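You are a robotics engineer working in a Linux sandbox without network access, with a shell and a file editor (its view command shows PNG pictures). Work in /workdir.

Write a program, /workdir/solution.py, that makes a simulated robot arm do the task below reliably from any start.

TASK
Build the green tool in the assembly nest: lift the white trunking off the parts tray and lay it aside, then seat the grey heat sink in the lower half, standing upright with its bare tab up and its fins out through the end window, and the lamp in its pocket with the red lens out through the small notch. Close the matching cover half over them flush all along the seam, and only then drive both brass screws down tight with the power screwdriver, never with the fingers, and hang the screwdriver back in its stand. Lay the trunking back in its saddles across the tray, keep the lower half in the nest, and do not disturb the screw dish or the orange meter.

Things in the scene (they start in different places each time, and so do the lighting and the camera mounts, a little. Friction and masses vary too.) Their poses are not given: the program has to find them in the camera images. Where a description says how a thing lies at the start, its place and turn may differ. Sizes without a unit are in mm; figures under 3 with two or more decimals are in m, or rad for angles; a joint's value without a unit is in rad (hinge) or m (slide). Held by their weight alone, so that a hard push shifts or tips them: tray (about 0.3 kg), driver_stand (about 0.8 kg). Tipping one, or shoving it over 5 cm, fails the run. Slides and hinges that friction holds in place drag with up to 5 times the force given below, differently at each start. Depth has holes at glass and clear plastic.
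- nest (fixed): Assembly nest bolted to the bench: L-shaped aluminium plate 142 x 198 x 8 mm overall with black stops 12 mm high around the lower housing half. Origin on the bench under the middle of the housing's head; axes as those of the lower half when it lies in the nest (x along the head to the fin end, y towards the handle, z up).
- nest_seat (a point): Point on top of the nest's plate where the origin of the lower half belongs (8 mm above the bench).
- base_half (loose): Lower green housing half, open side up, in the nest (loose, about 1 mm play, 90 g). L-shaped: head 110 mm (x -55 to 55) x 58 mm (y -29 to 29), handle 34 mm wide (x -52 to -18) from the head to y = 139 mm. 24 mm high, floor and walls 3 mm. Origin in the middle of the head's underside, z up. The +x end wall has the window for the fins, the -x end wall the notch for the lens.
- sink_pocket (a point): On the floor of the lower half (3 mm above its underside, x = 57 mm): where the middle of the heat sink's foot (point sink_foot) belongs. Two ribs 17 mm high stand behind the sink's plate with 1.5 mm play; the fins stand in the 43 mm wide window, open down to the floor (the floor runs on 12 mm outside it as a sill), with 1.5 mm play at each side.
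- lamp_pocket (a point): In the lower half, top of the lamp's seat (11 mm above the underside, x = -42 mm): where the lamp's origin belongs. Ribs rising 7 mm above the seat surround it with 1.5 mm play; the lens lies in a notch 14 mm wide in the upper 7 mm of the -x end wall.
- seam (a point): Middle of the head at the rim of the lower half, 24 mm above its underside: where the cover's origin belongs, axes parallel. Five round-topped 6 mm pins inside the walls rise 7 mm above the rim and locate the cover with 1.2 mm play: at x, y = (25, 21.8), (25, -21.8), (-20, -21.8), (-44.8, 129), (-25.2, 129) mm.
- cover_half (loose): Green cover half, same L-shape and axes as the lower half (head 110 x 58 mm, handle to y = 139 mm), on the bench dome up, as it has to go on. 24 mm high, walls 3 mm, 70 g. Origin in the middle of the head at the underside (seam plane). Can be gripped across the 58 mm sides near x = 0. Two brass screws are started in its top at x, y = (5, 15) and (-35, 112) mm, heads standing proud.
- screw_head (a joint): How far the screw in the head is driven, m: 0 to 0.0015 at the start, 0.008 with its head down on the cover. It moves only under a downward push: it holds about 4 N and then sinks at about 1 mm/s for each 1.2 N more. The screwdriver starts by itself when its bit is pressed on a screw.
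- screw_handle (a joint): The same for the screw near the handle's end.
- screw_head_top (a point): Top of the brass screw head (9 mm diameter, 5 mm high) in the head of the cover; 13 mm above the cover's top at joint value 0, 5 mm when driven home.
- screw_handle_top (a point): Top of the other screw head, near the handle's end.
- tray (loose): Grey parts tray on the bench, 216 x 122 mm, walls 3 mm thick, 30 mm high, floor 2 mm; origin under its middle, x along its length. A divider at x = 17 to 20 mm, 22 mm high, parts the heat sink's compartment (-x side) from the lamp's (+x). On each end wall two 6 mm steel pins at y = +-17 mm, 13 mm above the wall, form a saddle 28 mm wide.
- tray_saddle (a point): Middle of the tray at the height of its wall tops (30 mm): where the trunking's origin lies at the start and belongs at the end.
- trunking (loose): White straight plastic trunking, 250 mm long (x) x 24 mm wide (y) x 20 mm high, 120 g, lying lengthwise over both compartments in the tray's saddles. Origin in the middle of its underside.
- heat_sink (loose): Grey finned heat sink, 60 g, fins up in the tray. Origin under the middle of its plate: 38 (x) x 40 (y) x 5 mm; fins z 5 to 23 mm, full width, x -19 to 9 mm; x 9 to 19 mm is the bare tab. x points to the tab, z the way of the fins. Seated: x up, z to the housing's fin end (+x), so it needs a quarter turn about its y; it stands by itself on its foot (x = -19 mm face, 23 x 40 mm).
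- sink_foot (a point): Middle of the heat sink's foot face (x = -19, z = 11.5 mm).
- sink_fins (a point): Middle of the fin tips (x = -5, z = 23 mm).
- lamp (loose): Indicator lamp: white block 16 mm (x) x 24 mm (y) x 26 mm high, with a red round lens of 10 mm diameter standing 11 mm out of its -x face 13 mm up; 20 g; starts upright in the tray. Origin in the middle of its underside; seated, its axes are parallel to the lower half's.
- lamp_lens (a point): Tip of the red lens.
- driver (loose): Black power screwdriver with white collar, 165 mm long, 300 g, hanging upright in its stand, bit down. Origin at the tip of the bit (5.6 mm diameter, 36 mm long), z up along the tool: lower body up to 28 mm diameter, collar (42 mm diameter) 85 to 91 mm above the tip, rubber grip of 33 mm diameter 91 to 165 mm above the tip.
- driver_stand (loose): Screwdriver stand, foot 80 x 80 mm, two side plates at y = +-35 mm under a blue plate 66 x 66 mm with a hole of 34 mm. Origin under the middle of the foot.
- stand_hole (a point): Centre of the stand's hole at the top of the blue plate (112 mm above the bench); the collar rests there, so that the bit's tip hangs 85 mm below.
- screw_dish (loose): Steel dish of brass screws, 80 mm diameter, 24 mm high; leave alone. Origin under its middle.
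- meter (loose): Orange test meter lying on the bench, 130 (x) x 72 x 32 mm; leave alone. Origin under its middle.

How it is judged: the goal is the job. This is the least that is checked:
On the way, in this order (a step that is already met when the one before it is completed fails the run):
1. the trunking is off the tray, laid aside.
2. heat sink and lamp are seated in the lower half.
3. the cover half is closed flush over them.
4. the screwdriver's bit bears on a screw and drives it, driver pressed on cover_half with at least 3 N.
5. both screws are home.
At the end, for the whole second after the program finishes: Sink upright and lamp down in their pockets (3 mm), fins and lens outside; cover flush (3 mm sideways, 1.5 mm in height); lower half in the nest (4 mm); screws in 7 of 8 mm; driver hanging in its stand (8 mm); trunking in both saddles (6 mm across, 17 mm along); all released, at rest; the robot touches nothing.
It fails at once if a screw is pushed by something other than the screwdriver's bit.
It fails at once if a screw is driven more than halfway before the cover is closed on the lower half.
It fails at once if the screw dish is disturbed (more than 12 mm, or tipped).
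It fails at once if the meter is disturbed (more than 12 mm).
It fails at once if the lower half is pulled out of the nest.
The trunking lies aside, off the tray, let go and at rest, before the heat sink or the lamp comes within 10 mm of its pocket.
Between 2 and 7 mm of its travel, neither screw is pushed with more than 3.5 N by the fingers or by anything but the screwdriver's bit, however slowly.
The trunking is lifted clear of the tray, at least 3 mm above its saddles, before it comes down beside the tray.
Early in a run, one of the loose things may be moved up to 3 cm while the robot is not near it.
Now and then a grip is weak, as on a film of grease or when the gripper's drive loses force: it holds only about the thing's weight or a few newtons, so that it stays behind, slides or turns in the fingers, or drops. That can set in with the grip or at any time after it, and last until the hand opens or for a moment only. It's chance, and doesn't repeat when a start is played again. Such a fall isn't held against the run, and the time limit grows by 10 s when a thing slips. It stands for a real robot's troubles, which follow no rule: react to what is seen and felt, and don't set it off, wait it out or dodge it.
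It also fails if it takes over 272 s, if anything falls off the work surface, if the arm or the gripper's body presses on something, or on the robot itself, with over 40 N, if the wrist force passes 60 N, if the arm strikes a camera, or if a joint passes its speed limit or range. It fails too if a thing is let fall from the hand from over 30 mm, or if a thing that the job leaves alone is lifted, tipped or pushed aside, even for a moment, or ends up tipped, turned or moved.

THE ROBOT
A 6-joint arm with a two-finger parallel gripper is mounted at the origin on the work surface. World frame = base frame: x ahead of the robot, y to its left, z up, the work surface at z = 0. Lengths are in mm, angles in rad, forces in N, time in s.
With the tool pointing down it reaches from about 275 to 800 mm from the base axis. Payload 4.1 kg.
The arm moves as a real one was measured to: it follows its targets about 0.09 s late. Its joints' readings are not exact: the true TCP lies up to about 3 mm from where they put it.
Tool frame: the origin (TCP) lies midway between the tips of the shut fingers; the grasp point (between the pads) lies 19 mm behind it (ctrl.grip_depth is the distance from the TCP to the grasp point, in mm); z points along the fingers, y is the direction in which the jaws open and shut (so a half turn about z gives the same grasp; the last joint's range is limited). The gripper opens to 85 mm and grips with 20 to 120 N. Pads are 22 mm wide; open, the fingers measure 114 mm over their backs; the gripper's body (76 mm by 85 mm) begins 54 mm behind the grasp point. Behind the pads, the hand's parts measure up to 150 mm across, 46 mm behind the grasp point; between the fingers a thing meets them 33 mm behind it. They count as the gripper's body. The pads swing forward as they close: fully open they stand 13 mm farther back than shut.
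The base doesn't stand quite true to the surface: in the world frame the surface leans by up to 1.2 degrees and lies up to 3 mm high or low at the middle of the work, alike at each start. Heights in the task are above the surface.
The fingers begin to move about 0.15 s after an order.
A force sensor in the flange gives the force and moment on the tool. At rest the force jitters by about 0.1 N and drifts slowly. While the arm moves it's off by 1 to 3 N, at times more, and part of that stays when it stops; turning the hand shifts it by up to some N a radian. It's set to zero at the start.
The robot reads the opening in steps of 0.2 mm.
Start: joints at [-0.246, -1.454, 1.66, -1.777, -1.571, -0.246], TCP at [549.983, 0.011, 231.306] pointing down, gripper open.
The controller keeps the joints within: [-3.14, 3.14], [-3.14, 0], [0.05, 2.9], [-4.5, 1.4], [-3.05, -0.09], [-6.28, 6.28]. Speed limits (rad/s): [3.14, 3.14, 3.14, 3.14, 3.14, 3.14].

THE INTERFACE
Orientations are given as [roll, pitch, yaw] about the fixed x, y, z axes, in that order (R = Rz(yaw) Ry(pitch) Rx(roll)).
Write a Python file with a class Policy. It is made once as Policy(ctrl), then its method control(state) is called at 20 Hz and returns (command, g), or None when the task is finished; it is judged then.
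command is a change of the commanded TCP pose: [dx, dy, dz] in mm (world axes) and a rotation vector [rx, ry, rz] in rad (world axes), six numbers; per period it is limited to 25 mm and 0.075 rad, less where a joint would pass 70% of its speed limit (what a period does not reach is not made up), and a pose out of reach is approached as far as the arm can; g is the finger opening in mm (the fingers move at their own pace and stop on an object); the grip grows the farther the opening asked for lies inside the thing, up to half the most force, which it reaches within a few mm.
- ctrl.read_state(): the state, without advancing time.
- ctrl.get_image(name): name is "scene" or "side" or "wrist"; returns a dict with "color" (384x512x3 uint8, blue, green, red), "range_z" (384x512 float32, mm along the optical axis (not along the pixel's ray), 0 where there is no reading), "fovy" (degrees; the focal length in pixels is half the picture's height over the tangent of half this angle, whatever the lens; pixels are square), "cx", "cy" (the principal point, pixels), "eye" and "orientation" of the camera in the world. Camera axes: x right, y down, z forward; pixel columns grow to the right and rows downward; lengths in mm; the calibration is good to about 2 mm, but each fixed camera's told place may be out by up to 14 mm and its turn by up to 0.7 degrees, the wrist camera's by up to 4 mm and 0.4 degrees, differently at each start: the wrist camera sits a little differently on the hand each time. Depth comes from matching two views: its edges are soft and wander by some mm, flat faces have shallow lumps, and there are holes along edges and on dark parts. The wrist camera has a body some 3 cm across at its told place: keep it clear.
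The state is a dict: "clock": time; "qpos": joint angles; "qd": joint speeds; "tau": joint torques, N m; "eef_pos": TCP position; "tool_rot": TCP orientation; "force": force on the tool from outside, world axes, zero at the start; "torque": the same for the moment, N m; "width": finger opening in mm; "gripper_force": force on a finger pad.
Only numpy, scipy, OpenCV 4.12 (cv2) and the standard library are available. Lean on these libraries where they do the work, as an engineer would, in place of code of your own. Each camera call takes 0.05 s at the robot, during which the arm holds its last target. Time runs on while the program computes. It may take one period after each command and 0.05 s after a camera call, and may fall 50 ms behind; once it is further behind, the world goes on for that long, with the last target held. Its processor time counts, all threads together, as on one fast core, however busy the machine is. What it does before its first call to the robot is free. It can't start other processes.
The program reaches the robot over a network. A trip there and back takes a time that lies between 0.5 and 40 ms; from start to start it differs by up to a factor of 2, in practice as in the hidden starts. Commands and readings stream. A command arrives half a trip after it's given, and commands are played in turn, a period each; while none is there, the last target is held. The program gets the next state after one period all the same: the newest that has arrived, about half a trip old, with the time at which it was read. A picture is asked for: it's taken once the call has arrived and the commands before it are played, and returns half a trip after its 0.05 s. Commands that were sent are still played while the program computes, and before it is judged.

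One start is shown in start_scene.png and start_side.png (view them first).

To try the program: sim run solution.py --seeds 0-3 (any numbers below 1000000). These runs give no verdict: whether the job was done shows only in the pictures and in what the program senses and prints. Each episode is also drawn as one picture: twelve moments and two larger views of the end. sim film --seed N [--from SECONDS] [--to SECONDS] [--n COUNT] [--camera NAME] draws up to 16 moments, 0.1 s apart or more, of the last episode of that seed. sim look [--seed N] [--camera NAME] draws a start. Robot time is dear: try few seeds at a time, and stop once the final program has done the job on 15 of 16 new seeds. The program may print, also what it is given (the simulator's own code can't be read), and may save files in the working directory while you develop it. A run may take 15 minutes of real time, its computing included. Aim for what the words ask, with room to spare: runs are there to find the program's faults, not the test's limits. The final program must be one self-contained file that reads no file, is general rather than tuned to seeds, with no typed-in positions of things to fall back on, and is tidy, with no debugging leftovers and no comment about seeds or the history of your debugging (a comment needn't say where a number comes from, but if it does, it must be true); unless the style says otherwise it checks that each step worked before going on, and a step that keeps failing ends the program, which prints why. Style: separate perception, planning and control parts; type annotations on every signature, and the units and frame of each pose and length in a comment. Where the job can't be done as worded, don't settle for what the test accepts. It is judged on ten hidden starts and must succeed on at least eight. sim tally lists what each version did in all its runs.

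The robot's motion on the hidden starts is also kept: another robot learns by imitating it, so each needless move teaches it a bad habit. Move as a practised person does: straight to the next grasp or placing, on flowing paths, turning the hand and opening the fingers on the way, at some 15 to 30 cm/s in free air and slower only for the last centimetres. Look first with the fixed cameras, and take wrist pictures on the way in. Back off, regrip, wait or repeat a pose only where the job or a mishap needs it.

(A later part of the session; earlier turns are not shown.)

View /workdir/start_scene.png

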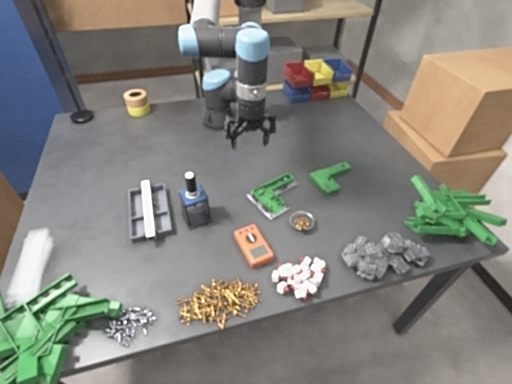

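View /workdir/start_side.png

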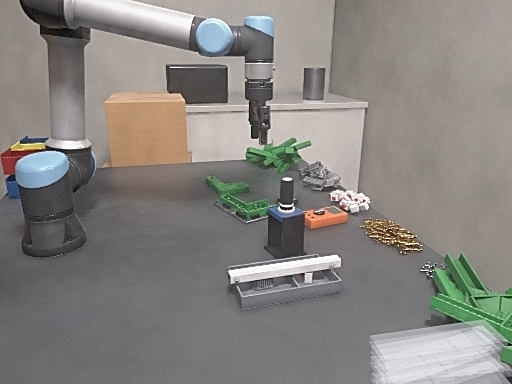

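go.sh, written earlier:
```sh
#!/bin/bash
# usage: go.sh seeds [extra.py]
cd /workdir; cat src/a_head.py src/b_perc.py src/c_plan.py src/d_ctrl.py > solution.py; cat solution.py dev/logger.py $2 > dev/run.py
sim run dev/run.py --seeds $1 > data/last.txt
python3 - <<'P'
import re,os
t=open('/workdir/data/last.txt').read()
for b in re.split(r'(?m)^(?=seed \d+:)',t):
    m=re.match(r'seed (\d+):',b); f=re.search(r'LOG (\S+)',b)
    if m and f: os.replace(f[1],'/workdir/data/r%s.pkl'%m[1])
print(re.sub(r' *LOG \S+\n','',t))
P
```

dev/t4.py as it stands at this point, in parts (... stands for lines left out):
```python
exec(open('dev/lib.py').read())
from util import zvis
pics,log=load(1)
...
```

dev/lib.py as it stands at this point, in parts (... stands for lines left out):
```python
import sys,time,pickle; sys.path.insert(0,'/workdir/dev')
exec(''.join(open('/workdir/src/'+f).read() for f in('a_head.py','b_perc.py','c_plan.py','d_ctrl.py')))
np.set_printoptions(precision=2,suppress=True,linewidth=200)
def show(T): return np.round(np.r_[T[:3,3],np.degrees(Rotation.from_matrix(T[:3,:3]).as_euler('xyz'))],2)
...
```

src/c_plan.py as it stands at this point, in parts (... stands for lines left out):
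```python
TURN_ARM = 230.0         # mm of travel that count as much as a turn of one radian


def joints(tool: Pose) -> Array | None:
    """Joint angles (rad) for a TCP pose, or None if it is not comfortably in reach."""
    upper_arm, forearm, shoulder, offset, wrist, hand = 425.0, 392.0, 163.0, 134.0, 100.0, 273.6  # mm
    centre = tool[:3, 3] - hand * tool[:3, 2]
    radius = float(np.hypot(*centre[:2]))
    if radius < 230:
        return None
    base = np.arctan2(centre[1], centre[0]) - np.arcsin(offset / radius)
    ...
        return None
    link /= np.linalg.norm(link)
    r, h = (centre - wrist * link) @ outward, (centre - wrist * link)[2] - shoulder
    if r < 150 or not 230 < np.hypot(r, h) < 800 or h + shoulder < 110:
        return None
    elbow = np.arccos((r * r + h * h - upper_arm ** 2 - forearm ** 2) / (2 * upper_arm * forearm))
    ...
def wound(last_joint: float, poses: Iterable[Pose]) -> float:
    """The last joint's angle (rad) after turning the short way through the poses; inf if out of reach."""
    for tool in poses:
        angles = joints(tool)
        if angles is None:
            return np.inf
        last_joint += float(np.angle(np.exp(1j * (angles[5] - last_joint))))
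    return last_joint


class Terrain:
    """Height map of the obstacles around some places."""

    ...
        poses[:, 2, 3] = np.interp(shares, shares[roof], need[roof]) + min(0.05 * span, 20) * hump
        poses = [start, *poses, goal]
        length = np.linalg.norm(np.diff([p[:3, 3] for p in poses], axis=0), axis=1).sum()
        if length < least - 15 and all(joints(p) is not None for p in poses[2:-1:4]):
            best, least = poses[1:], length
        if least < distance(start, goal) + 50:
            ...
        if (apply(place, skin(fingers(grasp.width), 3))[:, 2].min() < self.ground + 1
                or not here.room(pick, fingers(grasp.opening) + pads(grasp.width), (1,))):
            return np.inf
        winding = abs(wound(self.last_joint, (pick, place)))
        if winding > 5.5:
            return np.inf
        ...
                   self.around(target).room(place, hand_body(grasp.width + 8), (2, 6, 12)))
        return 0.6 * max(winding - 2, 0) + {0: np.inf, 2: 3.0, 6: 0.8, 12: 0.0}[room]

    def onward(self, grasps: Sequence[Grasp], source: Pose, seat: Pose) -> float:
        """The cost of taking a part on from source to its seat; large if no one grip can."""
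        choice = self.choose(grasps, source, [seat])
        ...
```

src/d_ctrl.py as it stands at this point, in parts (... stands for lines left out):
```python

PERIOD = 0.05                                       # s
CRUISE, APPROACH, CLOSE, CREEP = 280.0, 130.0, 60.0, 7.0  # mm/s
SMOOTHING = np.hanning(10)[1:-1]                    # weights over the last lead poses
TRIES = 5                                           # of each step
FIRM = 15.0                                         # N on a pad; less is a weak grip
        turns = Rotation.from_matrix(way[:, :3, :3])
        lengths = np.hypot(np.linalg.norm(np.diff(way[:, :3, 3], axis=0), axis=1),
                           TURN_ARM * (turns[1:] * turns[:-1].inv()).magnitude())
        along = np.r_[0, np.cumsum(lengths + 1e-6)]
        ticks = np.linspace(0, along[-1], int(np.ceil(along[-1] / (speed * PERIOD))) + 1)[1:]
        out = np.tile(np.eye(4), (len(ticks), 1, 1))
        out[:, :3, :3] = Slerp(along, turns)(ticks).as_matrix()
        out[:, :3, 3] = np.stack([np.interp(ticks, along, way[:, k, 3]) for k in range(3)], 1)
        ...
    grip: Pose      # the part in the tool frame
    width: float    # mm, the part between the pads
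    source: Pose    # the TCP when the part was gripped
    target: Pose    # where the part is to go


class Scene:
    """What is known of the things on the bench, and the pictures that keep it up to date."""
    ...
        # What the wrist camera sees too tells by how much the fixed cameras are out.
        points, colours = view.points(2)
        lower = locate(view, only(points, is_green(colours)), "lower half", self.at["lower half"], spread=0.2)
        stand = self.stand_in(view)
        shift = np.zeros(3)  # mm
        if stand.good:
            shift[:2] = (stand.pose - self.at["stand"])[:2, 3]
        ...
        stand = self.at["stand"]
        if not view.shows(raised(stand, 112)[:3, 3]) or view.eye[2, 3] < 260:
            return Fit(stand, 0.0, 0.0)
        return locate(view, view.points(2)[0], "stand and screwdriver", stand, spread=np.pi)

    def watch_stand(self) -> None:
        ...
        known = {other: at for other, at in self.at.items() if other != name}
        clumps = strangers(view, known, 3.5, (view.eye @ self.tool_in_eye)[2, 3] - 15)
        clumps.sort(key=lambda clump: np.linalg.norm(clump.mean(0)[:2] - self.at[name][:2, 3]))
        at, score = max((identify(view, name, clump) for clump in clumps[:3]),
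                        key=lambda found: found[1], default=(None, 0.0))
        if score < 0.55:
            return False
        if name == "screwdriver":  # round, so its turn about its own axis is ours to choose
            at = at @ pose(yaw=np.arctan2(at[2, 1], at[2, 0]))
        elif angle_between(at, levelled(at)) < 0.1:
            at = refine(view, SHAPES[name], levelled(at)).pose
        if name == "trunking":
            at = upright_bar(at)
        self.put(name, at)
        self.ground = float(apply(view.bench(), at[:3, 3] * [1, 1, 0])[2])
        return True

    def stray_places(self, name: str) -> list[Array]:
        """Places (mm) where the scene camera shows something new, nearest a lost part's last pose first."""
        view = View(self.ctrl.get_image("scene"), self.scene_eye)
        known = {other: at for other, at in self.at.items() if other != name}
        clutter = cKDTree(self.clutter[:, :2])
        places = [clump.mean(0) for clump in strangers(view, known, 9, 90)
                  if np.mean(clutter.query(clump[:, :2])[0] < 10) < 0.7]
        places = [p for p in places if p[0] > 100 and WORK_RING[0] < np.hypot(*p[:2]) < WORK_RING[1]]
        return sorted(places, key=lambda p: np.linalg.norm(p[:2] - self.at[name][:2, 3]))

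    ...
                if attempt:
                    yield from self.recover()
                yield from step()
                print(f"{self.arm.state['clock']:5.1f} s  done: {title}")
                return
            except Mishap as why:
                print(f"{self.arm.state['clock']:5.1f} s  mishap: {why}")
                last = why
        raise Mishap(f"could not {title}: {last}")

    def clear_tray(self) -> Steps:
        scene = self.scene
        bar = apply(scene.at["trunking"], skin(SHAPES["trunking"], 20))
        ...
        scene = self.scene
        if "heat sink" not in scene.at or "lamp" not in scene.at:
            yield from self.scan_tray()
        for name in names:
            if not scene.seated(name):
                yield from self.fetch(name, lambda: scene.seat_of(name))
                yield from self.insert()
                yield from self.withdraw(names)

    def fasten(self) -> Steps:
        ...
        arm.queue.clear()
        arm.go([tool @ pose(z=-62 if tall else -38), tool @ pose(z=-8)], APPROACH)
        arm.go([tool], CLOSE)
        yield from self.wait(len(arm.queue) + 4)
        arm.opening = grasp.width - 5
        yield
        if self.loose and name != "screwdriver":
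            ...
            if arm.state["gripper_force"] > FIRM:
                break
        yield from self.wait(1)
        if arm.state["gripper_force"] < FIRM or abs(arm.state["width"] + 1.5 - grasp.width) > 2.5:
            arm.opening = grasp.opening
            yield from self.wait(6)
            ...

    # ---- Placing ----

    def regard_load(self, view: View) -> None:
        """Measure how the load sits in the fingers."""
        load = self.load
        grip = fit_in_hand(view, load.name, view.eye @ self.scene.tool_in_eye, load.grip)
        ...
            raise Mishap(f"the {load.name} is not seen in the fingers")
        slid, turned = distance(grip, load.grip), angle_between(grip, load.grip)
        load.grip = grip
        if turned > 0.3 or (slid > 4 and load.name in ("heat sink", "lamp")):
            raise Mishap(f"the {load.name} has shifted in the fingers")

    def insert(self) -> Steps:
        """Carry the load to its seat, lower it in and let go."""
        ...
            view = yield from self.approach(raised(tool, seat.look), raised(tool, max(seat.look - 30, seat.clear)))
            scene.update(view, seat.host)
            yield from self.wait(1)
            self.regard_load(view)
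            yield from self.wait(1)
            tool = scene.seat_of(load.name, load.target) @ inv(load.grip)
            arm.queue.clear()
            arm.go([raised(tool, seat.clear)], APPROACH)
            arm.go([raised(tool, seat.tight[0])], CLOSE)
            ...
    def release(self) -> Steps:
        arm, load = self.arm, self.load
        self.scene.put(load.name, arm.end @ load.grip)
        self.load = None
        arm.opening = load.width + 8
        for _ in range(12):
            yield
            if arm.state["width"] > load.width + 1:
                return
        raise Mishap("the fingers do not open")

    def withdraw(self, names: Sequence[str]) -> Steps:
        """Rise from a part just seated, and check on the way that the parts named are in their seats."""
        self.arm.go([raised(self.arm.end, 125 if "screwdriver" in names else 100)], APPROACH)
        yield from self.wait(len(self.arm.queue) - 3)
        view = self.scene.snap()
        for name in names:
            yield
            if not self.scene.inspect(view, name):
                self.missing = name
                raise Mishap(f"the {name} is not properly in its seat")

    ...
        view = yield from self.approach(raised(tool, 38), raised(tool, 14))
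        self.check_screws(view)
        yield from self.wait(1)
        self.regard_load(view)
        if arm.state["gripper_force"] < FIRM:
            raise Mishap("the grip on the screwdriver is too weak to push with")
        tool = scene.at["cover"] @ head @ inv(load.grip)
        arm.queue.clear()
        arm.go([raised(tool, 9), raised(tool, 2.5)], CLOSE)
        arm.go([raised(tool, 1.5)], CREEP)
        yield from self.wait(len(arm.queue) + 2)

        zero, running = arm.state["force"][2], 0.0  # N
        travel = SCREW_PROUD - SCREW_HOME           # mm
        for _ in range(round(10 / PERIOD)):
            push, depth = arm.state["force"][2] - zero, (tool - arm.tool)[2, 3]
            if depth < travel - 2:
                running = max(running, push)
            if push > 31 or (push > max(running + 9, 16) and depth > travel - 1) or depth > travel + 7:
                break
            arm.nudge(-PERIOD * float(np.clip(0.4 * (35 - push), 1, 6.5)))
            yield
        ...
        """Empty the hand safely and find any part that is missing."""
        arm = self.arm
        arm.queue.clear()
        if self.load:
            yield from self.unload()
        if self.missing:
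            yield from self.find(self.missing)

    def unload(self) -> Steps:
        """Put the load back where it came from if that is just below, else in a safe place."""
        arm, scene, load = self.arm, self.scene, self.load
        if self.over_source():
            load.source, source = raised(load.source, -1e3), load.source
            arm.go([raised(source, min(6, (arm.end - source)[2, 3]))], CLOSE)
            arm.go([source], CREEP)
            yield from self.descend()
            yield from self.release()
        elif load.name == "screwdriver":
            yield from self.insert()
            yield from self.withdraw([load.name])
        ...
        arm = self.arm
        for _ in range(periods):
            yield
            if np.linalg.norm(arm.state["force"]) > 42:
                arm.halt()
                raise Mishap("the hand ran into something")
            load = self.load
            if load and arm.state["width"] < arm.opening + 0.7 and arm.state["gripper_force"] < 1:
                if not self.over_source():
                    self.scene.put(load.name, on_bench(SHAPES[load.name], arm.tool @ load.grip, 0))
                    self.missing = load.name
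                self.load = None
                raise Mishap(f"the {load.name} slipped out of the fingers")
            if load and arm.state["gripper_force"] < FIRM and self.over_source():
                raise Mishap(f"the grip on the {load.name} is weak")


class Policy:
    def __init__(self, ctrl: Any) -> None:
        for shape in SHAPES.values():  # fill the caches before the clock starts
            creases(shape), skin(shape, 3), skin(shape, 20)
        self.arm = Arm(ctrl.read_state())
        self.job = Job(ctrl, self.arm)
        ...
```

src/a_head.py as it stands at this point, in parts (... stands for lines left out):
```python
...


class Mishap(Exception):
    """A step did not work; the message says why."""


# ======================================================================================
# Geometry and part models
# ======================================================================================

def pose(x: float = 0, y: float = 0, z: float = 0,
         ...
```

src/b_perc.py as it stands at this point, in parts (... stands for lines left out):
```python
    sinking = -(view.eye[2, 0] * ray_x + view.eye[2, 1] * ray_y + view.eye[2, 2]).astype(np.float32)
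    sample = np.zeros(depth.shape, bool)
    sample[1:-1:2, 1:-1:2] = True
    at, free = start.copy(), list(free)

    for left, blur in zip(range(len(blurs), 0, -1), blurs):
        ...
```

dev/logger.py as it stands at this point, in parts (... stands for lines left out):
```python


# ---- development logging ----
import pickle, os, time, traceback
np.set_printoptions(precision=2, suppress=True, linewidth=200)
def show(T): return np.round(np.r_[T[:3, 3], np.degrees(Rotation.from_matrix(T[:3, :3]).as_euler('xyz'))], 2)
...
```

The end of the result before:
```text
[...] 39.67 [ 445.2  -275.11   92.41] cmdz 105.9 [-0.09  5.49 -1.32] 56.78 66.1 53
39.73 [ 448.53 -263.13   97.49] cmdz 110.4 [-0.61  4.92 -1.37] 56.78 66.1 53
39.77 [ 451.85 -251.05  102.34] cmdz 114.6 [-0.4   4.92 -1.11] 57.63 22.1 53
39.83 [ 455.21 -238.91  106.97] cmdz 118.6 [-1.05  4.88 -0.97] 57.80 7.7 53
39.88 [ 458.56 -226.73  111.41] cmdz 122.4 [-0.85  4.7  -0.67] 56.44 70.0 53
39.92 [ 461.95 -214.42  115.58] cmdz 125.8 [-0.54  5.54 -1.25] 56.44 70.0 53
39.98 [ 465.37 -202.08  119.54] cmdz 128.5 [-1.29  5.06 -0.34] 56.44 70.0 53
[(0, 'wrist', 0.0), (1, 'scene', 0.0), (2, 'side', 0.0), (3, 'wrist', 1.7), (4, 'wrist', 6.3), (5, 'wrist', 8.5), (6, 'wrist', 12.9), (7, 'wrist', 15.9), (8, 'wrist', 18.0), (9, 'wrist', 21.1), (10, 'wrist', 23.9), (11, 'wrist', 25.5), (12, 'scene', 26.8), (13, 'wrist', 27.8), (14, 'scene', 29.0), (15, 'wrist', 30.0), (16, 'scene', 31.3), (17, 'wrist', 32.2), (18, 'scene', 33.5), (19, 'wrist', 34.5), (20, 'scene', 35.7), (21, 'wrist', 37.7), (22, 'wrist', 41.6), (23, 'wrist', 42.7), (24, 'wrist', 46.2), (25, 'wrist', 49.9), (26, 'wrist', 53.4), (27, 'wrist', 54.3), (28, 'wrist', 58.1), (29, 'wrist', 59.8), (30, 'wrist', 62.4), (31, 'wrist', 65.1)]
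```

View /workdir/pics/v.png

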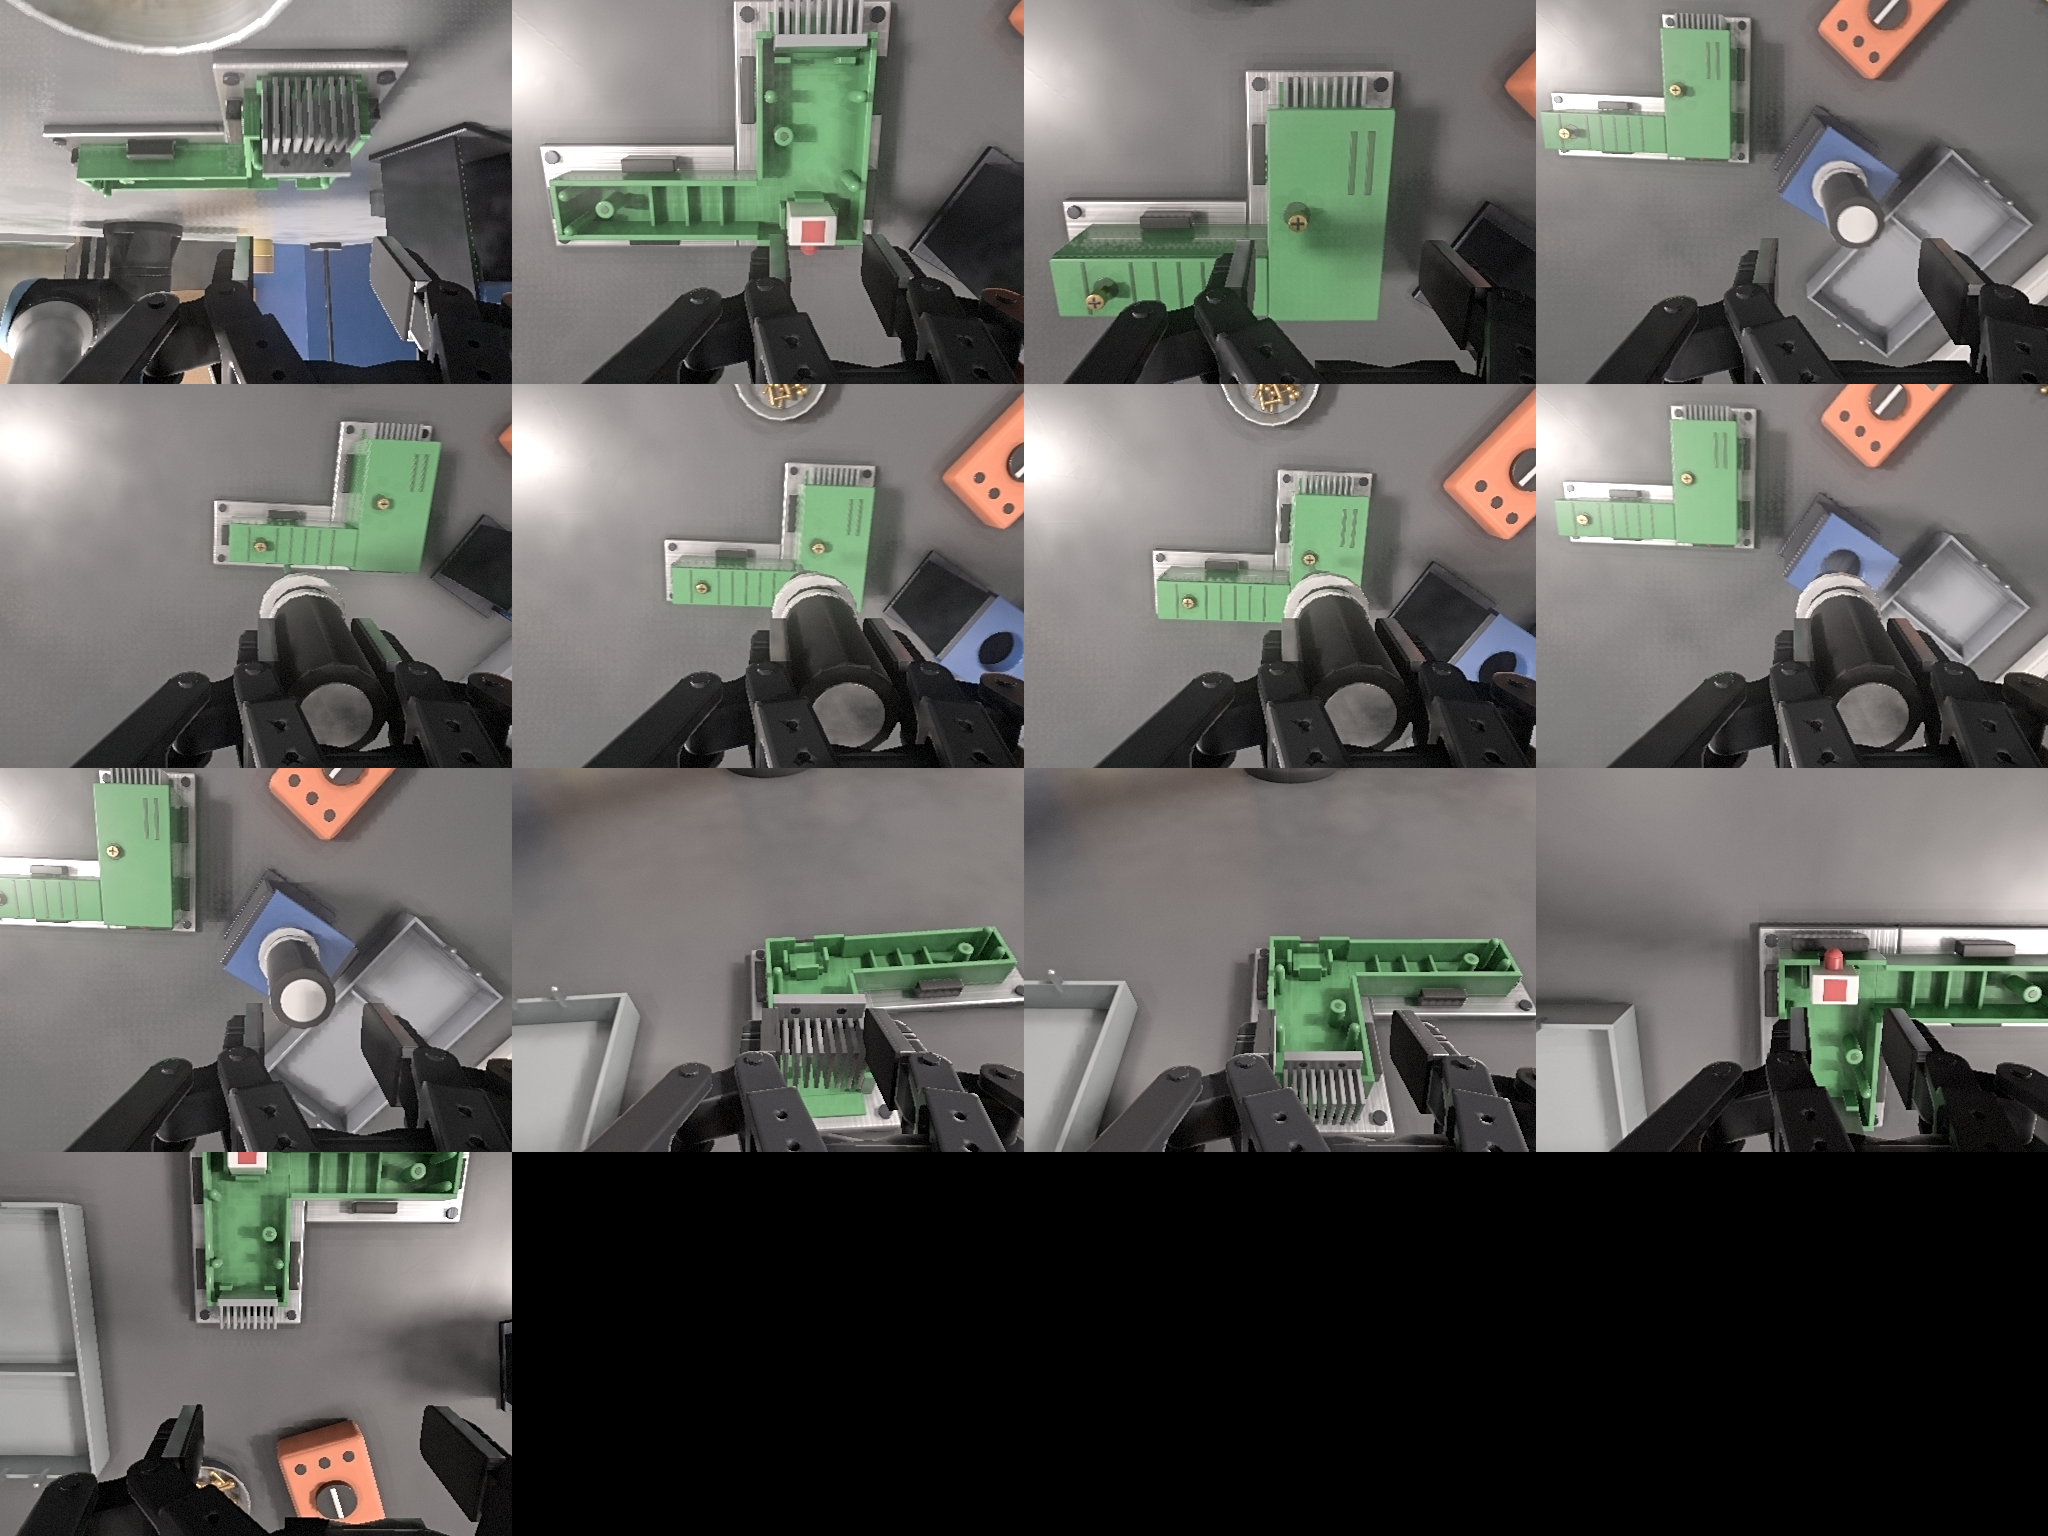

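```bash
cd /workdir; python3 - <<'E'
exec(open('dev/lib.py').read())
pics,log=load(9)
for i in (3,22,24,27): print(show(pics[i]['at']['stand']))
pics,log=load(2); p=pics[-1]; at=dict(p['at']); at['heat sink']=pose(525.37,-44.82,28.25,*np.radians([174.92,-84.21,.42]))
obs=np.concatenate([p['clutter']]+[apply(T,skin(SHAPES[n],3)) for n,T in at.items() if n!='heat sink'])
tool=log[-1]['sent']; print(show(tool),log[-1]['st']['qpos'],joints(tool))
c=GraspPlanner(obs,0,tool,log[-1]['st']['qpos'][5]).choose(GRASPS['heat sink'],at['heat sink'],[at['lower half']@SINK_SEAT]); g=at['heat sink']@c.grasp.tool@pose(z=-70); print(GRASPS['heat sink'].index(c.grasp),show(g))
for T in blend(tool,g,np.linspace(0,1,6)): print(joints(T))
E
```

```text
[583.31 -80.9   -0.54   0.     0.    -0.28]
[583.31 -80.9   -0.54   0.     0.    -0.28]
[583.07 -81.14  -0.53   0.     0.    77.39]
[583.07 -81.14  -0.53   0.     0.    77.39]
[560.52 -20.5  150.   180.     0.   174.71] [-0.28 -1.37  1.77 -1.96 -1.56 -3.33] [-0.28 -1.37  1.78 -1.98 -1.57  2.96]
9 [ 594.79  -50.09   68.23 -179.04  -57.76  174.55]
[-0.28 -1.37  1.78 -1.98 -1.57  2.96]
[-0.27 -1.22  1.59 -1.74 -1.61  2.97]
[-0.26 -1.06  1.39 -1.5  -1.64  2.99]
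[-0.25 -0.89  1.18 -1.26 -1.67  3.01]
[-0.25 -0.7   0.94 -1.01 -1.69  3.03]
[-0.24 -0.48  0.64 -0.73 -1.71  3.06]
```

```bash
cd /workdir; cat > dev/ed.py <<'E'
class F:
    def __init__(s,p): s.p='/workdir/src/'+p; s.t=open(s.p).read()
    def r(s,a,b):
        assert s.t.count(a)==1,(s.t.count(a),a); s.t=s.t.replace(a,b); s.w(); return s
    def between(s,a,b,new):
        i=s.t.index(a); j=s.t.index(b,i); s.t=s.t[:i]+new+s.t[j:]; s.w(); return s
    def w(s): open(s.p,'w').write(s.t)
E
python3 - <<'E'
exec(open('dev/ed.py').read())
c=F('c_plan.py')
c.r('''def joints(tool: Pose) -> Array | None:
    """Joint angles (rad) for a TCP pose, or None if it is not comfortably in reach."""''','''def joints(tool: Pose, slack: float = 0.0) -> Array | None:
    """Joint angles (rad) for a TCP pose, or None unless it is in reach with slack (mm) to spare."""''')
c.r("if radius < 230:","if radius < 200 + slack:")
c.r("if r < 150 or not 230 < np.hypot(r, h) < 800 or h + shoulder < 110:","if r < 130 + slack or not 210 + slack < np.hypot(r, h) < 808 - slack or h + shoulder < 90 + slack:")
c.r("angles = joints(tool)\n","angles = joints(tool, slack=25)\n")
c.r("wound(self.last_joint, (pick, place))","wound(self.last_joint, (pick @ pose(z=-80), pick, raised(place, 90), place))")
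c.r("all(joints(p) is not None for p in poses[2:-1:4])","all(joints(p) is not None for p in poses[2:])")
c.r('''class Terrain:''','''def least_times(way: Array) -> Array:
    """The time (s) that each leg of a way through TCP poses needs for the joints to stay well within their speed."""
    angles = [joints(tool) for tool in way]
    return np.array([0.0 if a is None or b is None else np.abs(np.angle(np.exp(1j * (b - a)))).max() / 1.7
                     for a, b in itertools.pairwise(angles)])


class Terrain:''')
c.r('''    def onward(''','''    def can_place(self, tool: Pose, width: float) -> bool:
        """Whether the hand can let go of a part of this width (mm) at a TCP pose."""
        terrain = self.around(tool)
        return bool(np.isfinite(wound(0, (raised(tool, 60), tool))) and terrain.room(tool, fingers(width + 8), (1,))
                    and terrain.room(tool, hand_body(width + 8), (2, 6)))

    def onward(''')
d=F('d_ctrl.py')
d.r('''        along = np.r_[0, np.cumsum(lengths + 1e-6)]
        ticks = np.linspace(0, along[-1], int(np.ceil(along[-1] / (speed * PERIOD))) + 1)[1:]
''','''        along = np.r_[0, np.cumsum(np.maximum(lengths / speed, least_times(way)) + 1e-7)]  # s
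        ticks = np.linspace(0, along[-1], int(np.ceil(along[-1] / PERIOD)) + 1)[1:]
''')
d.r('self.stand_in(view)\n        shift','self.stand_in(view)\n        shift')
d.r('"stand and screwdriver", stand, spread=np.pi)','"stand and screwdriver", stand, spread=0.4)')
# gentle closing
d.between('''        yield from self.wait(len(arm.queue) + 4)
        arm.opening = grasp.width - 5''','''        if arm.state["gripper_force"] < FIRM or abs''','''        yield from self.wait(len(arm.queue) + 2)
        arm.opening = grasp.width + 4
        yield from self.wait(1 + round((grasp.opening - arm.opening) / (FINGER_SPEED * PERIOD)))
        for squeeze in (-2.5, -1, 0.5, 2, 3.5, 5):  # mm; closing gently does not jam the part down
            arm.opening = grasp.width - squeeze
            yield
        if self.loose and name != "screwdriver":
            scene.watch_stand()
        yield from self.wait(3)
''')
d.r("SMOOTHING = np","FINGER_SPEED = 145.0                                # mm/s\nSMOOTHING = np")
# shifted grip
d.r('''    def regard_load(self, view: View) -> None:
        """Measure how the load sits in the fingers."""''','''    def regard_load(self, view: View) -> bool:
        """Measure how the load sits in the fingers; returns whether it has shifted."""''')
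d.r('''        if turned > 0.3 or (slid > 4 and load.name in ("heat sink", "lamp")):
            raise Mishap(f"the {load.name} has shifted in the fingers")
''','''        if turned > 0.4:
            raise Mishap(f"the {load.name} has turned in the fingers")
        return slid > 2.5 or turned > 0.06
''')
d.r('''            self.regard_load(view)
            yield from self.wait(1)
            tool = scene.seat_of(load.name, load.target) @ inv(load.grip)
''','''            shifted = self.regard_load(view)
            yield from self.wait(1)
            tool = scene.seat_of(load.name, load.target) @ inv(load.grip)
            if shifted and load.name != "screwdriver" and not self.planner(load.name).can_place(tool, load.width):
                raise Mishap(f"the {load.name} has shifted in the fingers")
''')
d.r('''        self.load = None
        arm.opening = load.width + 8
''','''        self.load = None
        arm.opening = load.width + 8
        arm.hold(moved(arm.end, arm.end[:3, 2] * [1, 1, 0]))  # the pads spring back 1 mm and would drag the part
''')
d.r('''        for name in names:
            yield
            if not self.scene.inspect(view, name):''','''        for name in names:
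            yield
            if name != names[0] and refine(view, SHAPES[name], self.scene.at[name], (), blurs=(2,)).seen < 0.8:
                continue
            if not self.scene.inspect(view, name):''')
d.r('''        """Rise from a part just seated, and check on the way that the parts named are in their seats."""''','''        """Rise from the first part named; check on the way that it, and any other in sight, is in its seat."""''')
d.r("yield from self.withdraw(names)","yield from self.withdraw([name, *(other for other in names if other != name)])")
d.r('''        elif angle_between(at, levelled(at)) < 0.1:
            at = refine(view, SHAPES[name], levelled(at)).pose
''','''        elif angle_between(at, levelled(at)) < 0.25:
            flat = refine(view, SHAPES[name], levelled(at))
            if flat.match > refine(view, SHAPES[name], at, (), blurs=(2,)).match - 0.05:
                at = flat.pose
''')
d.between('''        at, score = max((identify''','''        if name == "screwdriver":  # round''','''        at, score = self.at[name], 0.0
        for clump in [clump for clump in clumps if not self.is_clutter(clump)][:3]:
            if score < 0.65:
                at, score = max((at, score), identify(view, name, clump), key=lambda found: found[1])
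        if score < 0.5:
            return False
''')
d.between('''        clutter = cKDTree(self.clutter[:, :2])''','''        places = [p for p''','''        places = [clump.mean(0) for clump in strangers(view, known, 9, 90) if not self.is_clutter(clump)]
''')
d.r('''    def stray_places''','''    def is_clutter(self, clump: Array) -> bool:
        """Whether a clump of points (mm) is one of the things that are to be left alone."""
        return bool(np.mean(cKDTree(self.clutter[::3, :2]).query(clump[::5, :2])[0] < 8) > 0.85)

    def stray_places''')
d.r('''            load.source, source = raised(load.source, -1e3), load.source
            arm.go([raised(source, min(6, (arm.end - source)[2, 3]))], CLOSE)
            arm.go([source], CREEP)
            yield from self.descend()
            yield from self.release()
''','''            load.returning = True
            yield from self.wait(6)
            arm.go([raised(load.source, min(3, (arm.end - load.source)[2, 3]))], 25)
            arm.go([load.source], CREEP)
            yield from self.descend()
            yield from self.release()
''')
d.r('''        if self.load:
            yield from self.unload()
''','''        if self.load:
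            try:
                yield from self.unload()
            except Slip as why:
                self.report(f"mishap: {why}")
''')
d.r('''    target: Pose    # where the part is to go
''','''    target: Pose    # where the part is to go
    returning: bool = False  # it is being put back where it was gripped
''')
d.r('''                print(f"{self.arm.state['clock']:5.1f} s  done: {title}")''','''                self.report(f"done: {title}")''')
d.r('''                print(f"{self.arm.state['clock']:5.1f} s  mishap: {why}")''','''                self.report(f"mishap: {why}")''')
d.r('''    def clear_tray''','''    def report(self, news: str) -> None:
        print(f"{self.arm.state['clock']:5.1f} s  {news}")

    def clear_tray''')
d.between('''            if np.linalg.norm(arm.state["force"]) > 42''','''

class Policy''','''            if np.linalg.norm(arm.state["force"]) > 42:
                arm.halt()
                raise Mishap("the hand ran into something")
            load = self.load
            if load is None or arm.state["gripper_force"] > FIRM:
                continue
            lost, lifting = arm.state["width"] < arm.opening + 0.7, self.over_source()
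            if lifting and (lost or not load.returning):
                arm.hold(arm.sent)
            if lost:
                if not lifting:
                    self.scene.put(load.name, on_bench(SHAPES[load.name], arm.tool @ load.grip, 0))
                    self.missing = load.name
                self.load = None
                raise Slip(f"the {load.name} slipped out of the fingers")
            if lifting and not load.returning:
                raise Mishap(f"the grip on the {load.name} is weak")
''')
F('a_head.py').r('''    """A step did not work; the message says why."""
''','''    """A step did not work; the message says why."""


class Slip(Mishap):
    """The hand has lost what it carried."""
''')
F('b_perc.py').r("    at, free = start.copy(), list(free)","    at, free = start.copy(), np.array(free, int)")
E
sed -i 's/^import pickle, os, time, traceback/import pickle, os, time, traceback, warnings; warnings.simplefilter("ignore")/' dev/logger.py
time dev/go.sh 0,3,4,11
```

```text
seed 0: ran (60.98 s, 0.17 s of it while the program computed)
  peaks (forces smoothed over 0.04 s; joint_speed as a share of its limit): {'wrist_N': 27.47, 'joint_speed': 0.44}
  printed:
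          see trunking True [-21.41   5.07   2.66  -3.28] 0.96/0.94 ground 2.7
          touch [-0.86  1.61  7.12] left 0 z 4.1
      6.0 s  done: lay the trunking aside
          see heat sink True [-5.43  4.81 -0.13 92.64] 0.99/1.00 ground 3.5
          see lamp True [ 0.18 11.92  0.21 11.16] 0.99/1.00 ground 4.1
          see heat sink True [ 1.53 -0.59 -0.99 -0.27] 0.95/1.00 ground 3.1
          upd lower half True [-1.39 -1.08  0.75 -0.46] 0.97/0.91
          hold heat sink [ 0.68  1.4  -0.12] 0.95/0.96
          touch [0.59 0.33 4.64] left 0 z 30.4
          upd lower half True [-0.06  0.09  0.14 -0.06] 0.89/0.61
          INSPECT heat sink True [ 0.51  0.97 -0.13 -0.   -0.   -0.38] [0.65 0.97 0.13] 0.93/1.00
     15.8 s  done: seat the heat sink
          see lamp True [ 0.93 -0.45 -0.86  0.54] 0.97/1.00 ground 2.9
          upd lower half True [ 0.52 -0.53  0.15  0.58] 0.94/0.90
          hold lamp [ 0.22 -0.07 -0.  ] 0.95/0.84
          touch [-1.31  1.3   7.93] left 0 z 20.1
          upd lower half True [ 0.33 -0.17 -0.04  0.1 ] 0.94/0.85
          INSPECT lamp True [-0.2  1.1 -0.   0.   0.   0.5] [0.31 1.17 0.  ] 0.91/1.00
          upd lower half True [-0.   -0.01 -0.03  0.  ] 0.93/0.86
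          INSPECT heat sink True [ 0.5   1.07 -0.22 -0.   -0.   -0.23] [0.58 1.07 0.22] 0.92/1.00
     22.8 s  done: seat the lamp
          see cover True [  1.42 -10.66  -2.     0.41] 0.97/1.00 ground -2.1
          upd lower half True [0.17 0.41 0.14 0.04] 0.89/0.36
          hold cover [-0.2   0.52 -0.27] 0.97/0.73
          touch [-1.42  0.83  6.07] left 0 z 33.1
          INSPECT cover True [ 0.55  0.65  0.06  0.07 -0.07  0.31] [0.71 0.95 0.21] 0.97/0.89
     32.6 s  done: close the cover
          upd stand True [-0.35 -0.37 -0.08  0.11] 0.88/0.68
          INSPECT screwdriver True [ 1.03  0.96  0.64  0.    0.   -0.  ] [1.03 0.96 0.64] 0.92/1.00
          hold screwdriver [-0.67  0.18 -0.27] 0.95/0.87
          screw 0 0.18
          hold screwdriver [-0.18  0.01 -0.05] 0.94/0.86
          screw 0 0.39
          screw 1 -0.11
          upd stand True [ 0.2   0.51 -0.05 -0.74] 0.91/0.93
          hold screwdriver [0.27 0.09 0.07] 0.95/0.87
          touch [-0.95 -0.51  5.31] left 0 z 26.4
          upd stand True [0.09 0.13 0.03 0.73] 0.86/0.69
          INSPECT screwdriver True [-0.2   0.49  0.6   0.    0.   -0.  ] [0.2  0.49 0.6 ] 0.96/1.00
     50.6 s  done: drive the screws and hang the screwdriver
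          see trunking True [ 0.45  1.53 -0.35  0.02] 0.96/1.00 ground 4.3
          hold trunking [0.02 0.18 0.06] 0.93/0.85
          touch [-1.45  0.61  5.89] left 0 z 32.7
          INSPECT trunking True [ 1.2   1.43 -0.11  0.    0.   -0.13] [1.23 1.71 0.11] 0.93/0.83
     59.2 s  done: lay the trunking back
seed 3: ran (56.08 s, 0.24 s of it while the program computed)
  peaks (forces smoothed over 0.04 s; joint_speed as a share of its limit): {'wrist_N': 26.76, 'joint_speed': 0.45}
  printed:
          see trunking True [ 6.21 -1.67  0.51 -0.84] 0.96/1.00 ground 0.7
          touch [-1.24  1.56  6.  ] left 0 z 1.5
      5.6 s  done: lay the trunking aside
          see heat sink True [ 7.66 -4.81 -0.1  99.29] 1.00/1.00 ground 1.4
          see lamp True [  1.73  -0.51   0.01 -31.55] 0.96/1.00 ground 1.9
          see heat sink True [ 1.39 -0.48 -0.45 -0.78] 0.96/1.00 ground 1.6
          upd lower half True [-1.65 -0.7  -0.34 -0.41] 0.96/0.91
          hold heat sink [ 0.23  1.51 -1.3 ] 0.92/0.97
          touch [0.67 0.35 4.05] left 0 z 29.5
          upd lower half True [-0.04 -0.12  0.18 -0.01] 0.90/0.62
          INSPECT heat sink True [ 0.99  0.77 -0.11 -0.   -0.    0.33] [1.1  0.9  0.11] 0.91/1.00
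     15.3 s  done: seat the heat sink
          see lamp True [ 1.12 -0.57 -0.36 -2.25] 1.00/1.00 ground 1.2
          upd lower half True [ 1.24 -0.07  0.19  0.48] 0.95/0.91
          hold lamp [0.56 0.2  0.  ] 0.93/0.85
          touch [-0.93  0.68  6.72] left 0 z 19.0
          upd lower half True [ 0.08 -0.09 -0.02  0.01] 0.94/0.86
          INSPECT lamp True [0.07 0.88 0.06 0.   0.   0.72] [0.22 0.98 0.06] 0.93/1.00
          upd lower half True [-0. -0. -0. -0.] 0.94/0.86
          INSPECT heat sink True [ 0.97  0.75 -0.48 -0.   -0.    0.26] [1.06 0.85 0.48] 0.92/1.00
     22.7 s  done: seat the lamp
          see cover True [19.02 -7.95 -1.   -2.63] 0.99/1.00 ground -1.1
          upd lower half True [ 0.17  0.13  0.16 -0.01] 0.88/0.25
          hold cover [-0.14  0.6  -0.12] 0.97/0.71
          touch [-0.69  0.84  3.93] left 0 z 31.9
          INSPECT cover True [ 0.51  0.57  0.    0.05 -0.04  0.28] [0.66 0.84 0.11] 0.97/0.88
     31.0 s  done: close the cover
          upd stand True [-0.01 -0.1  -0.08  0.04] 0.87/0.66
          INSPECT screwdriver True [ 0.12  0.16  0.76  0.    0.   -0.  ] [0.12 0.16 0.76] 0.95/1.00
          hold screwdriver [-0.85  0.21 -0.42] 0.94/0.85
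          screw 1 -0.02
          hold screwdriver [-0.35  0.01 -0.14] 0.94/0.85
          screw 0 0.61
          screw 1 -0.16
          upd stand True [0.14 0.05 0.06 0.04] 0.88/0.88
          hold screwdriver [0.18 0.05 0.09] 0.94/0.85
          touch [-0.9   0.26  4.22] left 0 z 28.3
          upd stand True [ 0.19 -0.35  0.14 -0.09] 0.89/0.68
          INSPECT screwdriver True [-0.01  1.34  0.57  0.    0.   -0.  ] [0.01 1.34 0.57] 0.96/1.00
     47.3 s  done: drive the screws and hang the screwdriver
          see trunking True [-1.01  1.42 -0.2   0.  ] 0.95/0.97 ground 1.9
          hold trunking [ 0.43  0.38 -0.02] 0.93/0.85
          touch [-0.92  0.74  5.47] left 0 z 30.5
          INSPECT trunking True [ 0.56  1.15 -0.18  0.    0.   -0.07] [0.57 1.3  0.18] 0.95/0.83
     54.3 s  done: lay the trunking back
seed 4: ran (63.48 s, 0.23 s of it while the program computed)
  peaks (forces smoothed over 0.04 s; joint_speed as a share of its limit): {'wrist_N': 26.22, 'joint_speed': 0.45}
  printed:
          see trunking True [-6.73 -4.82 -0.71  0.02] 0.94/0.89 ground -0.7
          touch [-1.38 -0.65  6.34] left 0 z -0.7
      6.2 s  done: lay the trunking aside
          see heat sink True [ 6.99  3.96  0.17 89.63] 1.00/1.00 ground -0.3
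          see lamp True [ 0.61  0.21  0.03 -9.06] 1.00/1.00 ground -0.2
          see heat sink True [ 0.33 -0.53 -0.13  0.32] 0.93/1.00 ground -0.2
          upd lower half True [-0.15 -0.1   0.15 -0.24] 0.95/0.88
          hold heat sink [-0.2   0.47 -1.57] 0.93/0.97
          touch [ 0.99 -0.48  5.18] left 0 z 30.6
          upd lower half True [ 0.06 -0.01  0.19 -0.01] 0.90/0.63
          INSPECT heat sink True [ 0.69  0.41  0.05 -0.    0.    0.64] [0.92 0.67 0.05] 0.93/1.00
     16.1 s  done: seat the heat sink
          see lamp True [-0.   -0.77  0.54 -1.44] 0.98/1.00 ground -0.3
          upd lower half True [ 0.82 -0.01 -0.3   0.29] 0.94/0.88
          hold lamp [ 0.3  -0.18  0.  ] 0.94/0.84
          touch [-1.39  0.44  6.18] left 0 z 19.7
          upd lower half True [-0.09 -0.05  0.12 -0.03] 0.93/0.86
          INSPECT lamp True [0.04 0.73 0.29 0.   0.   1.21] [0.3  0.9  0.29] 0.95/1.00
          upd lower half True [-0.  0.  0. -0.] 0.93/0.86
          INSPECT heat sink True [ 0.7   0.58  0.   -0.    0.    0.52] [0.88 0.79 0.  ] 0.95/1.00
     23.8 s  done: seat the lamp
          see cover True [16.02 -3.85  0.75  1.48] 0.99/1.00 ground 0.6
          upd lower half False [0. 0. 0. 0.] 0.78/0.10
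          hold cover [ 0.61  0.01 -0.01] 0.99/0.85
          t=31.33 grip force 11.1 width 57.8 cover
          touch [-1.59  0.03  6.89] left 0 z 37.0
          t=31.38 grip force 67.1 width 56.6 cover
          upd lower half False [0. 0. 0. 0.] 0.80/0.17
          hold cover [-1.32  1.43 -4.05] 0.99/0.85
          touch [-1.39 -0.22  6.54] left 0 z 32.6
          INSPECT cover True [ 0.48 -0.73  0.28  0.11 -0.02 -0.1 ] [0.72 0.86 0.54] 0.99/0.99
     36.0 s  done: close the cover
          upd stand True [ 0.32 -0.29 -0.07  0.27] 0.91/0.72
          INSPECT screwdriver True [-0.58  0.58  0.97  0.    0.   -0.  ] [0.58 0.58 0.97] 0.93/1.00
          hold screwdriver [-1.13 -0.31 -0.6 ] 0.95/0.84
          screw 1 0.09
          hold screwdriver [-0.5  -0.02 -0.22] 0.94/0.84
          screw 0 0.68
          screw 1 0.12
          upd stand True [ 0.03 -0.05 -0.03 -0.88] 0.94/0.78
          hold screwdriver [0.51 0.11 0.23] 0.95/0.84
          touch [-1.22  0.49  7.3 ] left 0 z 29.7
          upd stand True [-0.23  0.52  0.17  0.9 ] 0.90/0.70
          INSPECT screwdriver True [-0.73 -0.77  0.93  0.    0.   -0.  ] [0.73 0.77 0.93] 0.94/1.00
     53.3 s  done: drive the screws and hang the screwdriver
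          see trunking True [14.92 -0.73 -0.28 -0.04] 0.99/0.98 ground -0.7
          hold trunking [ 0.64 -0.29 -0.16] 0.93/0.82
          touch [-1.12 -0.44  4.93] left 0 z 29.7
          INSPECT trunking True [ 0.45 -0.83  0.01  0.    0.    0.04] [0.46 0.92 0.01] 0.97/0.81
     61.7 s  done: lay the trunking back
seed 11: ran (73.79 s, 0.96 s of it while the program computed)
  peaks (forces smoothed over 0.04 s; joint_speed as a share of its limit): {'wrist_N': 28.07, 'joint_speed': 0.45}
  printed:
          see trunking True [-10.83  -2.84   1.62   0.35] 0.96/0.87 ground 1.6
          touch [-0.74 -1.27  5.52] left 0 z 2.5
      6.1 s  done: lay the trunking aside
          see heat sink True [15.05  1.03  0.18 85.94] 0.97/1.00 ground 2.3
          see lamp True [22.19 -6.3   0.08 28.04] 0.95/1.00 ground 2.4
          see heat sink True [ 0.43  1.13 -0.32  0.96] 0.88/1.00 ground 1.7
          t=11.20 grip force 18.8 width 39.3 heat sink
          t=12.70 grip force 60.4 width 37.6 heat sink
          touch [ 0.3  -0.11  4.62] left 0 z 22.9
          see heat sink False [0. 0. 0. 0.] 0.42/1.00 ground 0.8
          identify heat sink 2291 [491.52 178.57  19.71 -98.97 -85.38 -82.84] 0.59
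          identify heat sink 455 [528.75  82.37   1.81  11.41  -0.35 162.83] 0.3
          identify heat sink 658 [509.54  46.04   1.97 -22.14  -3.14  84.6 ] 0.3
          RECOGNISE heat sink True [491.57 176.07  19.61 177.32 -90.     0.  ]
          upd lower half True [-0.44  0.88 -0.25 -0.09] 0.92/0.97
          hold heat sink [ 0.2   0.3  -0.15] 0.94/0.97
          touch [-1.25  0.64  4.  ] left 0 z 29.8
          upd lower half True [-0.15  0.03  0.18  0.13] 0.90/0.94
          INSPECT heat sink True [ 0.13 -0.05  0.07  0.   -0.    0.64] [0.35 0.21 0.07] 0.86/1.00
     21.3 s  done: seat the heat sink
          see lamp True [-0.26  0.83  0.02 -2.13] 0.98/1.00 ground 3.0
          touch [-0.84 -0.3   5.39] left 0 z 1.3
          see lamp True [ 0.2  -0.06 -0.13  1.46] 0.96/1.00 ground 1.1
          upd lower half True [ 0.44  0.28  0.47 -0.3 ] 0.88/0.64
          hold lamp [0.21 0.02 0.  ] 0.94/0.93
          touch [-2.2   0.78  7.05] left 0 z 19.3
          upd lower half True [ 0.28 -0.    0.01  0.15] 0.87/0.73
          INSPECT lamp True [ 0.08  0.08 -0.4   0.    0.   -1.  ] [0.29 0.41 0.4 ] 0.92/1.00
     34.1 s  done: seat the lamp
          see cover True [-11.76  18.56  -0.92   2.09] 0.95/1.00 ground -0.9
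          upd lower half True [-0.36 -0.34 -0.52 -0.27] 0.89/0.38
          hold cover [0.67 0.07 0.16] 0.99/0.73
          touch [-1.12 -1.16  5.83] left 0 z 32.7
          INSPECT cover True [-0.16 -0.01  0.19  0.08 -0.01  0.07] [0.33 0.11 0.39] 0.99/0.89
     43.5 s  done: close the cover
          upd stand True [-0.45 -0.38 -0.1  -0.2 ] 0.90/0.66
          INSPECT screwdriver True [0.91 0.99 0.94 0.   0.   0.  ] [0.91 0.99 0.94] 0.90/1.00
          hold screwdriver [-0.91 -0.25 -0.24] 0.96/0.85
          screw 1 -0.81
          hold screwdriver [0.11 0.   0.03] 0.97/0.85
          screw 0 0.43
          screw 1 0.1
          upd stand True [ 0.53 -0.07 -0.01  0.03] 0.91/0.97
          hold screwdriver [0.35 0.07 0.13] 0.96/0.86
          touch [-1.57 -0.4   7.65] left 0 z 28.5
          upd stand True [-0.94  1.27  0.34 -1.03] 0.86/0.71
          INSPECT screwdriver True [ 1.15 -1.33  0.77  0.    0.    0.  ] [1.15 1.33 0.77] 0.93/1.00
     59.8 s  done: drive the screws and hang the screwdriver
          see trunking True [ 3.55 -0.07 -0.27 -0.01] 0.97/0.90 ground 2.9
          t=64.25 grip force 20.2 width 23.5 trunking
     64.3 s  mishap: the grip on the trunking is weak
          touch None left 0 z 2.3
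          t=65.55 grip force 4.4 width 24.0 None
          see trunking True [-5.02 -0.28  0.04 -0.14] 0.96/0.93 ground 2.8
          hold trunking [ 0.28 -0.08 -0.14] 0.96/0.86
          touch [-1.14 -0.91  6.85] left 0 z 31.9
          INSPECT trunking True [-0.15 -0.22 -0.05  0.    0.    0.07] [0.16 0.38 0.05] 0.96/0.85
     72.0 s  done: lay the trunking back
seed 0 drawn, picture: /workdir/pics/film_36_0.png
seed 3 drawn, picture: /workdir/pics/film_36_3.png
seed 4 drawn, picture: /workdir/pics/film_36_4.png
seed 11 drawn, picture: /workdir/pics/film_36_11.png
4 run


real	2m15.829s
user	0m0.091s
sys	0m0.011s
```

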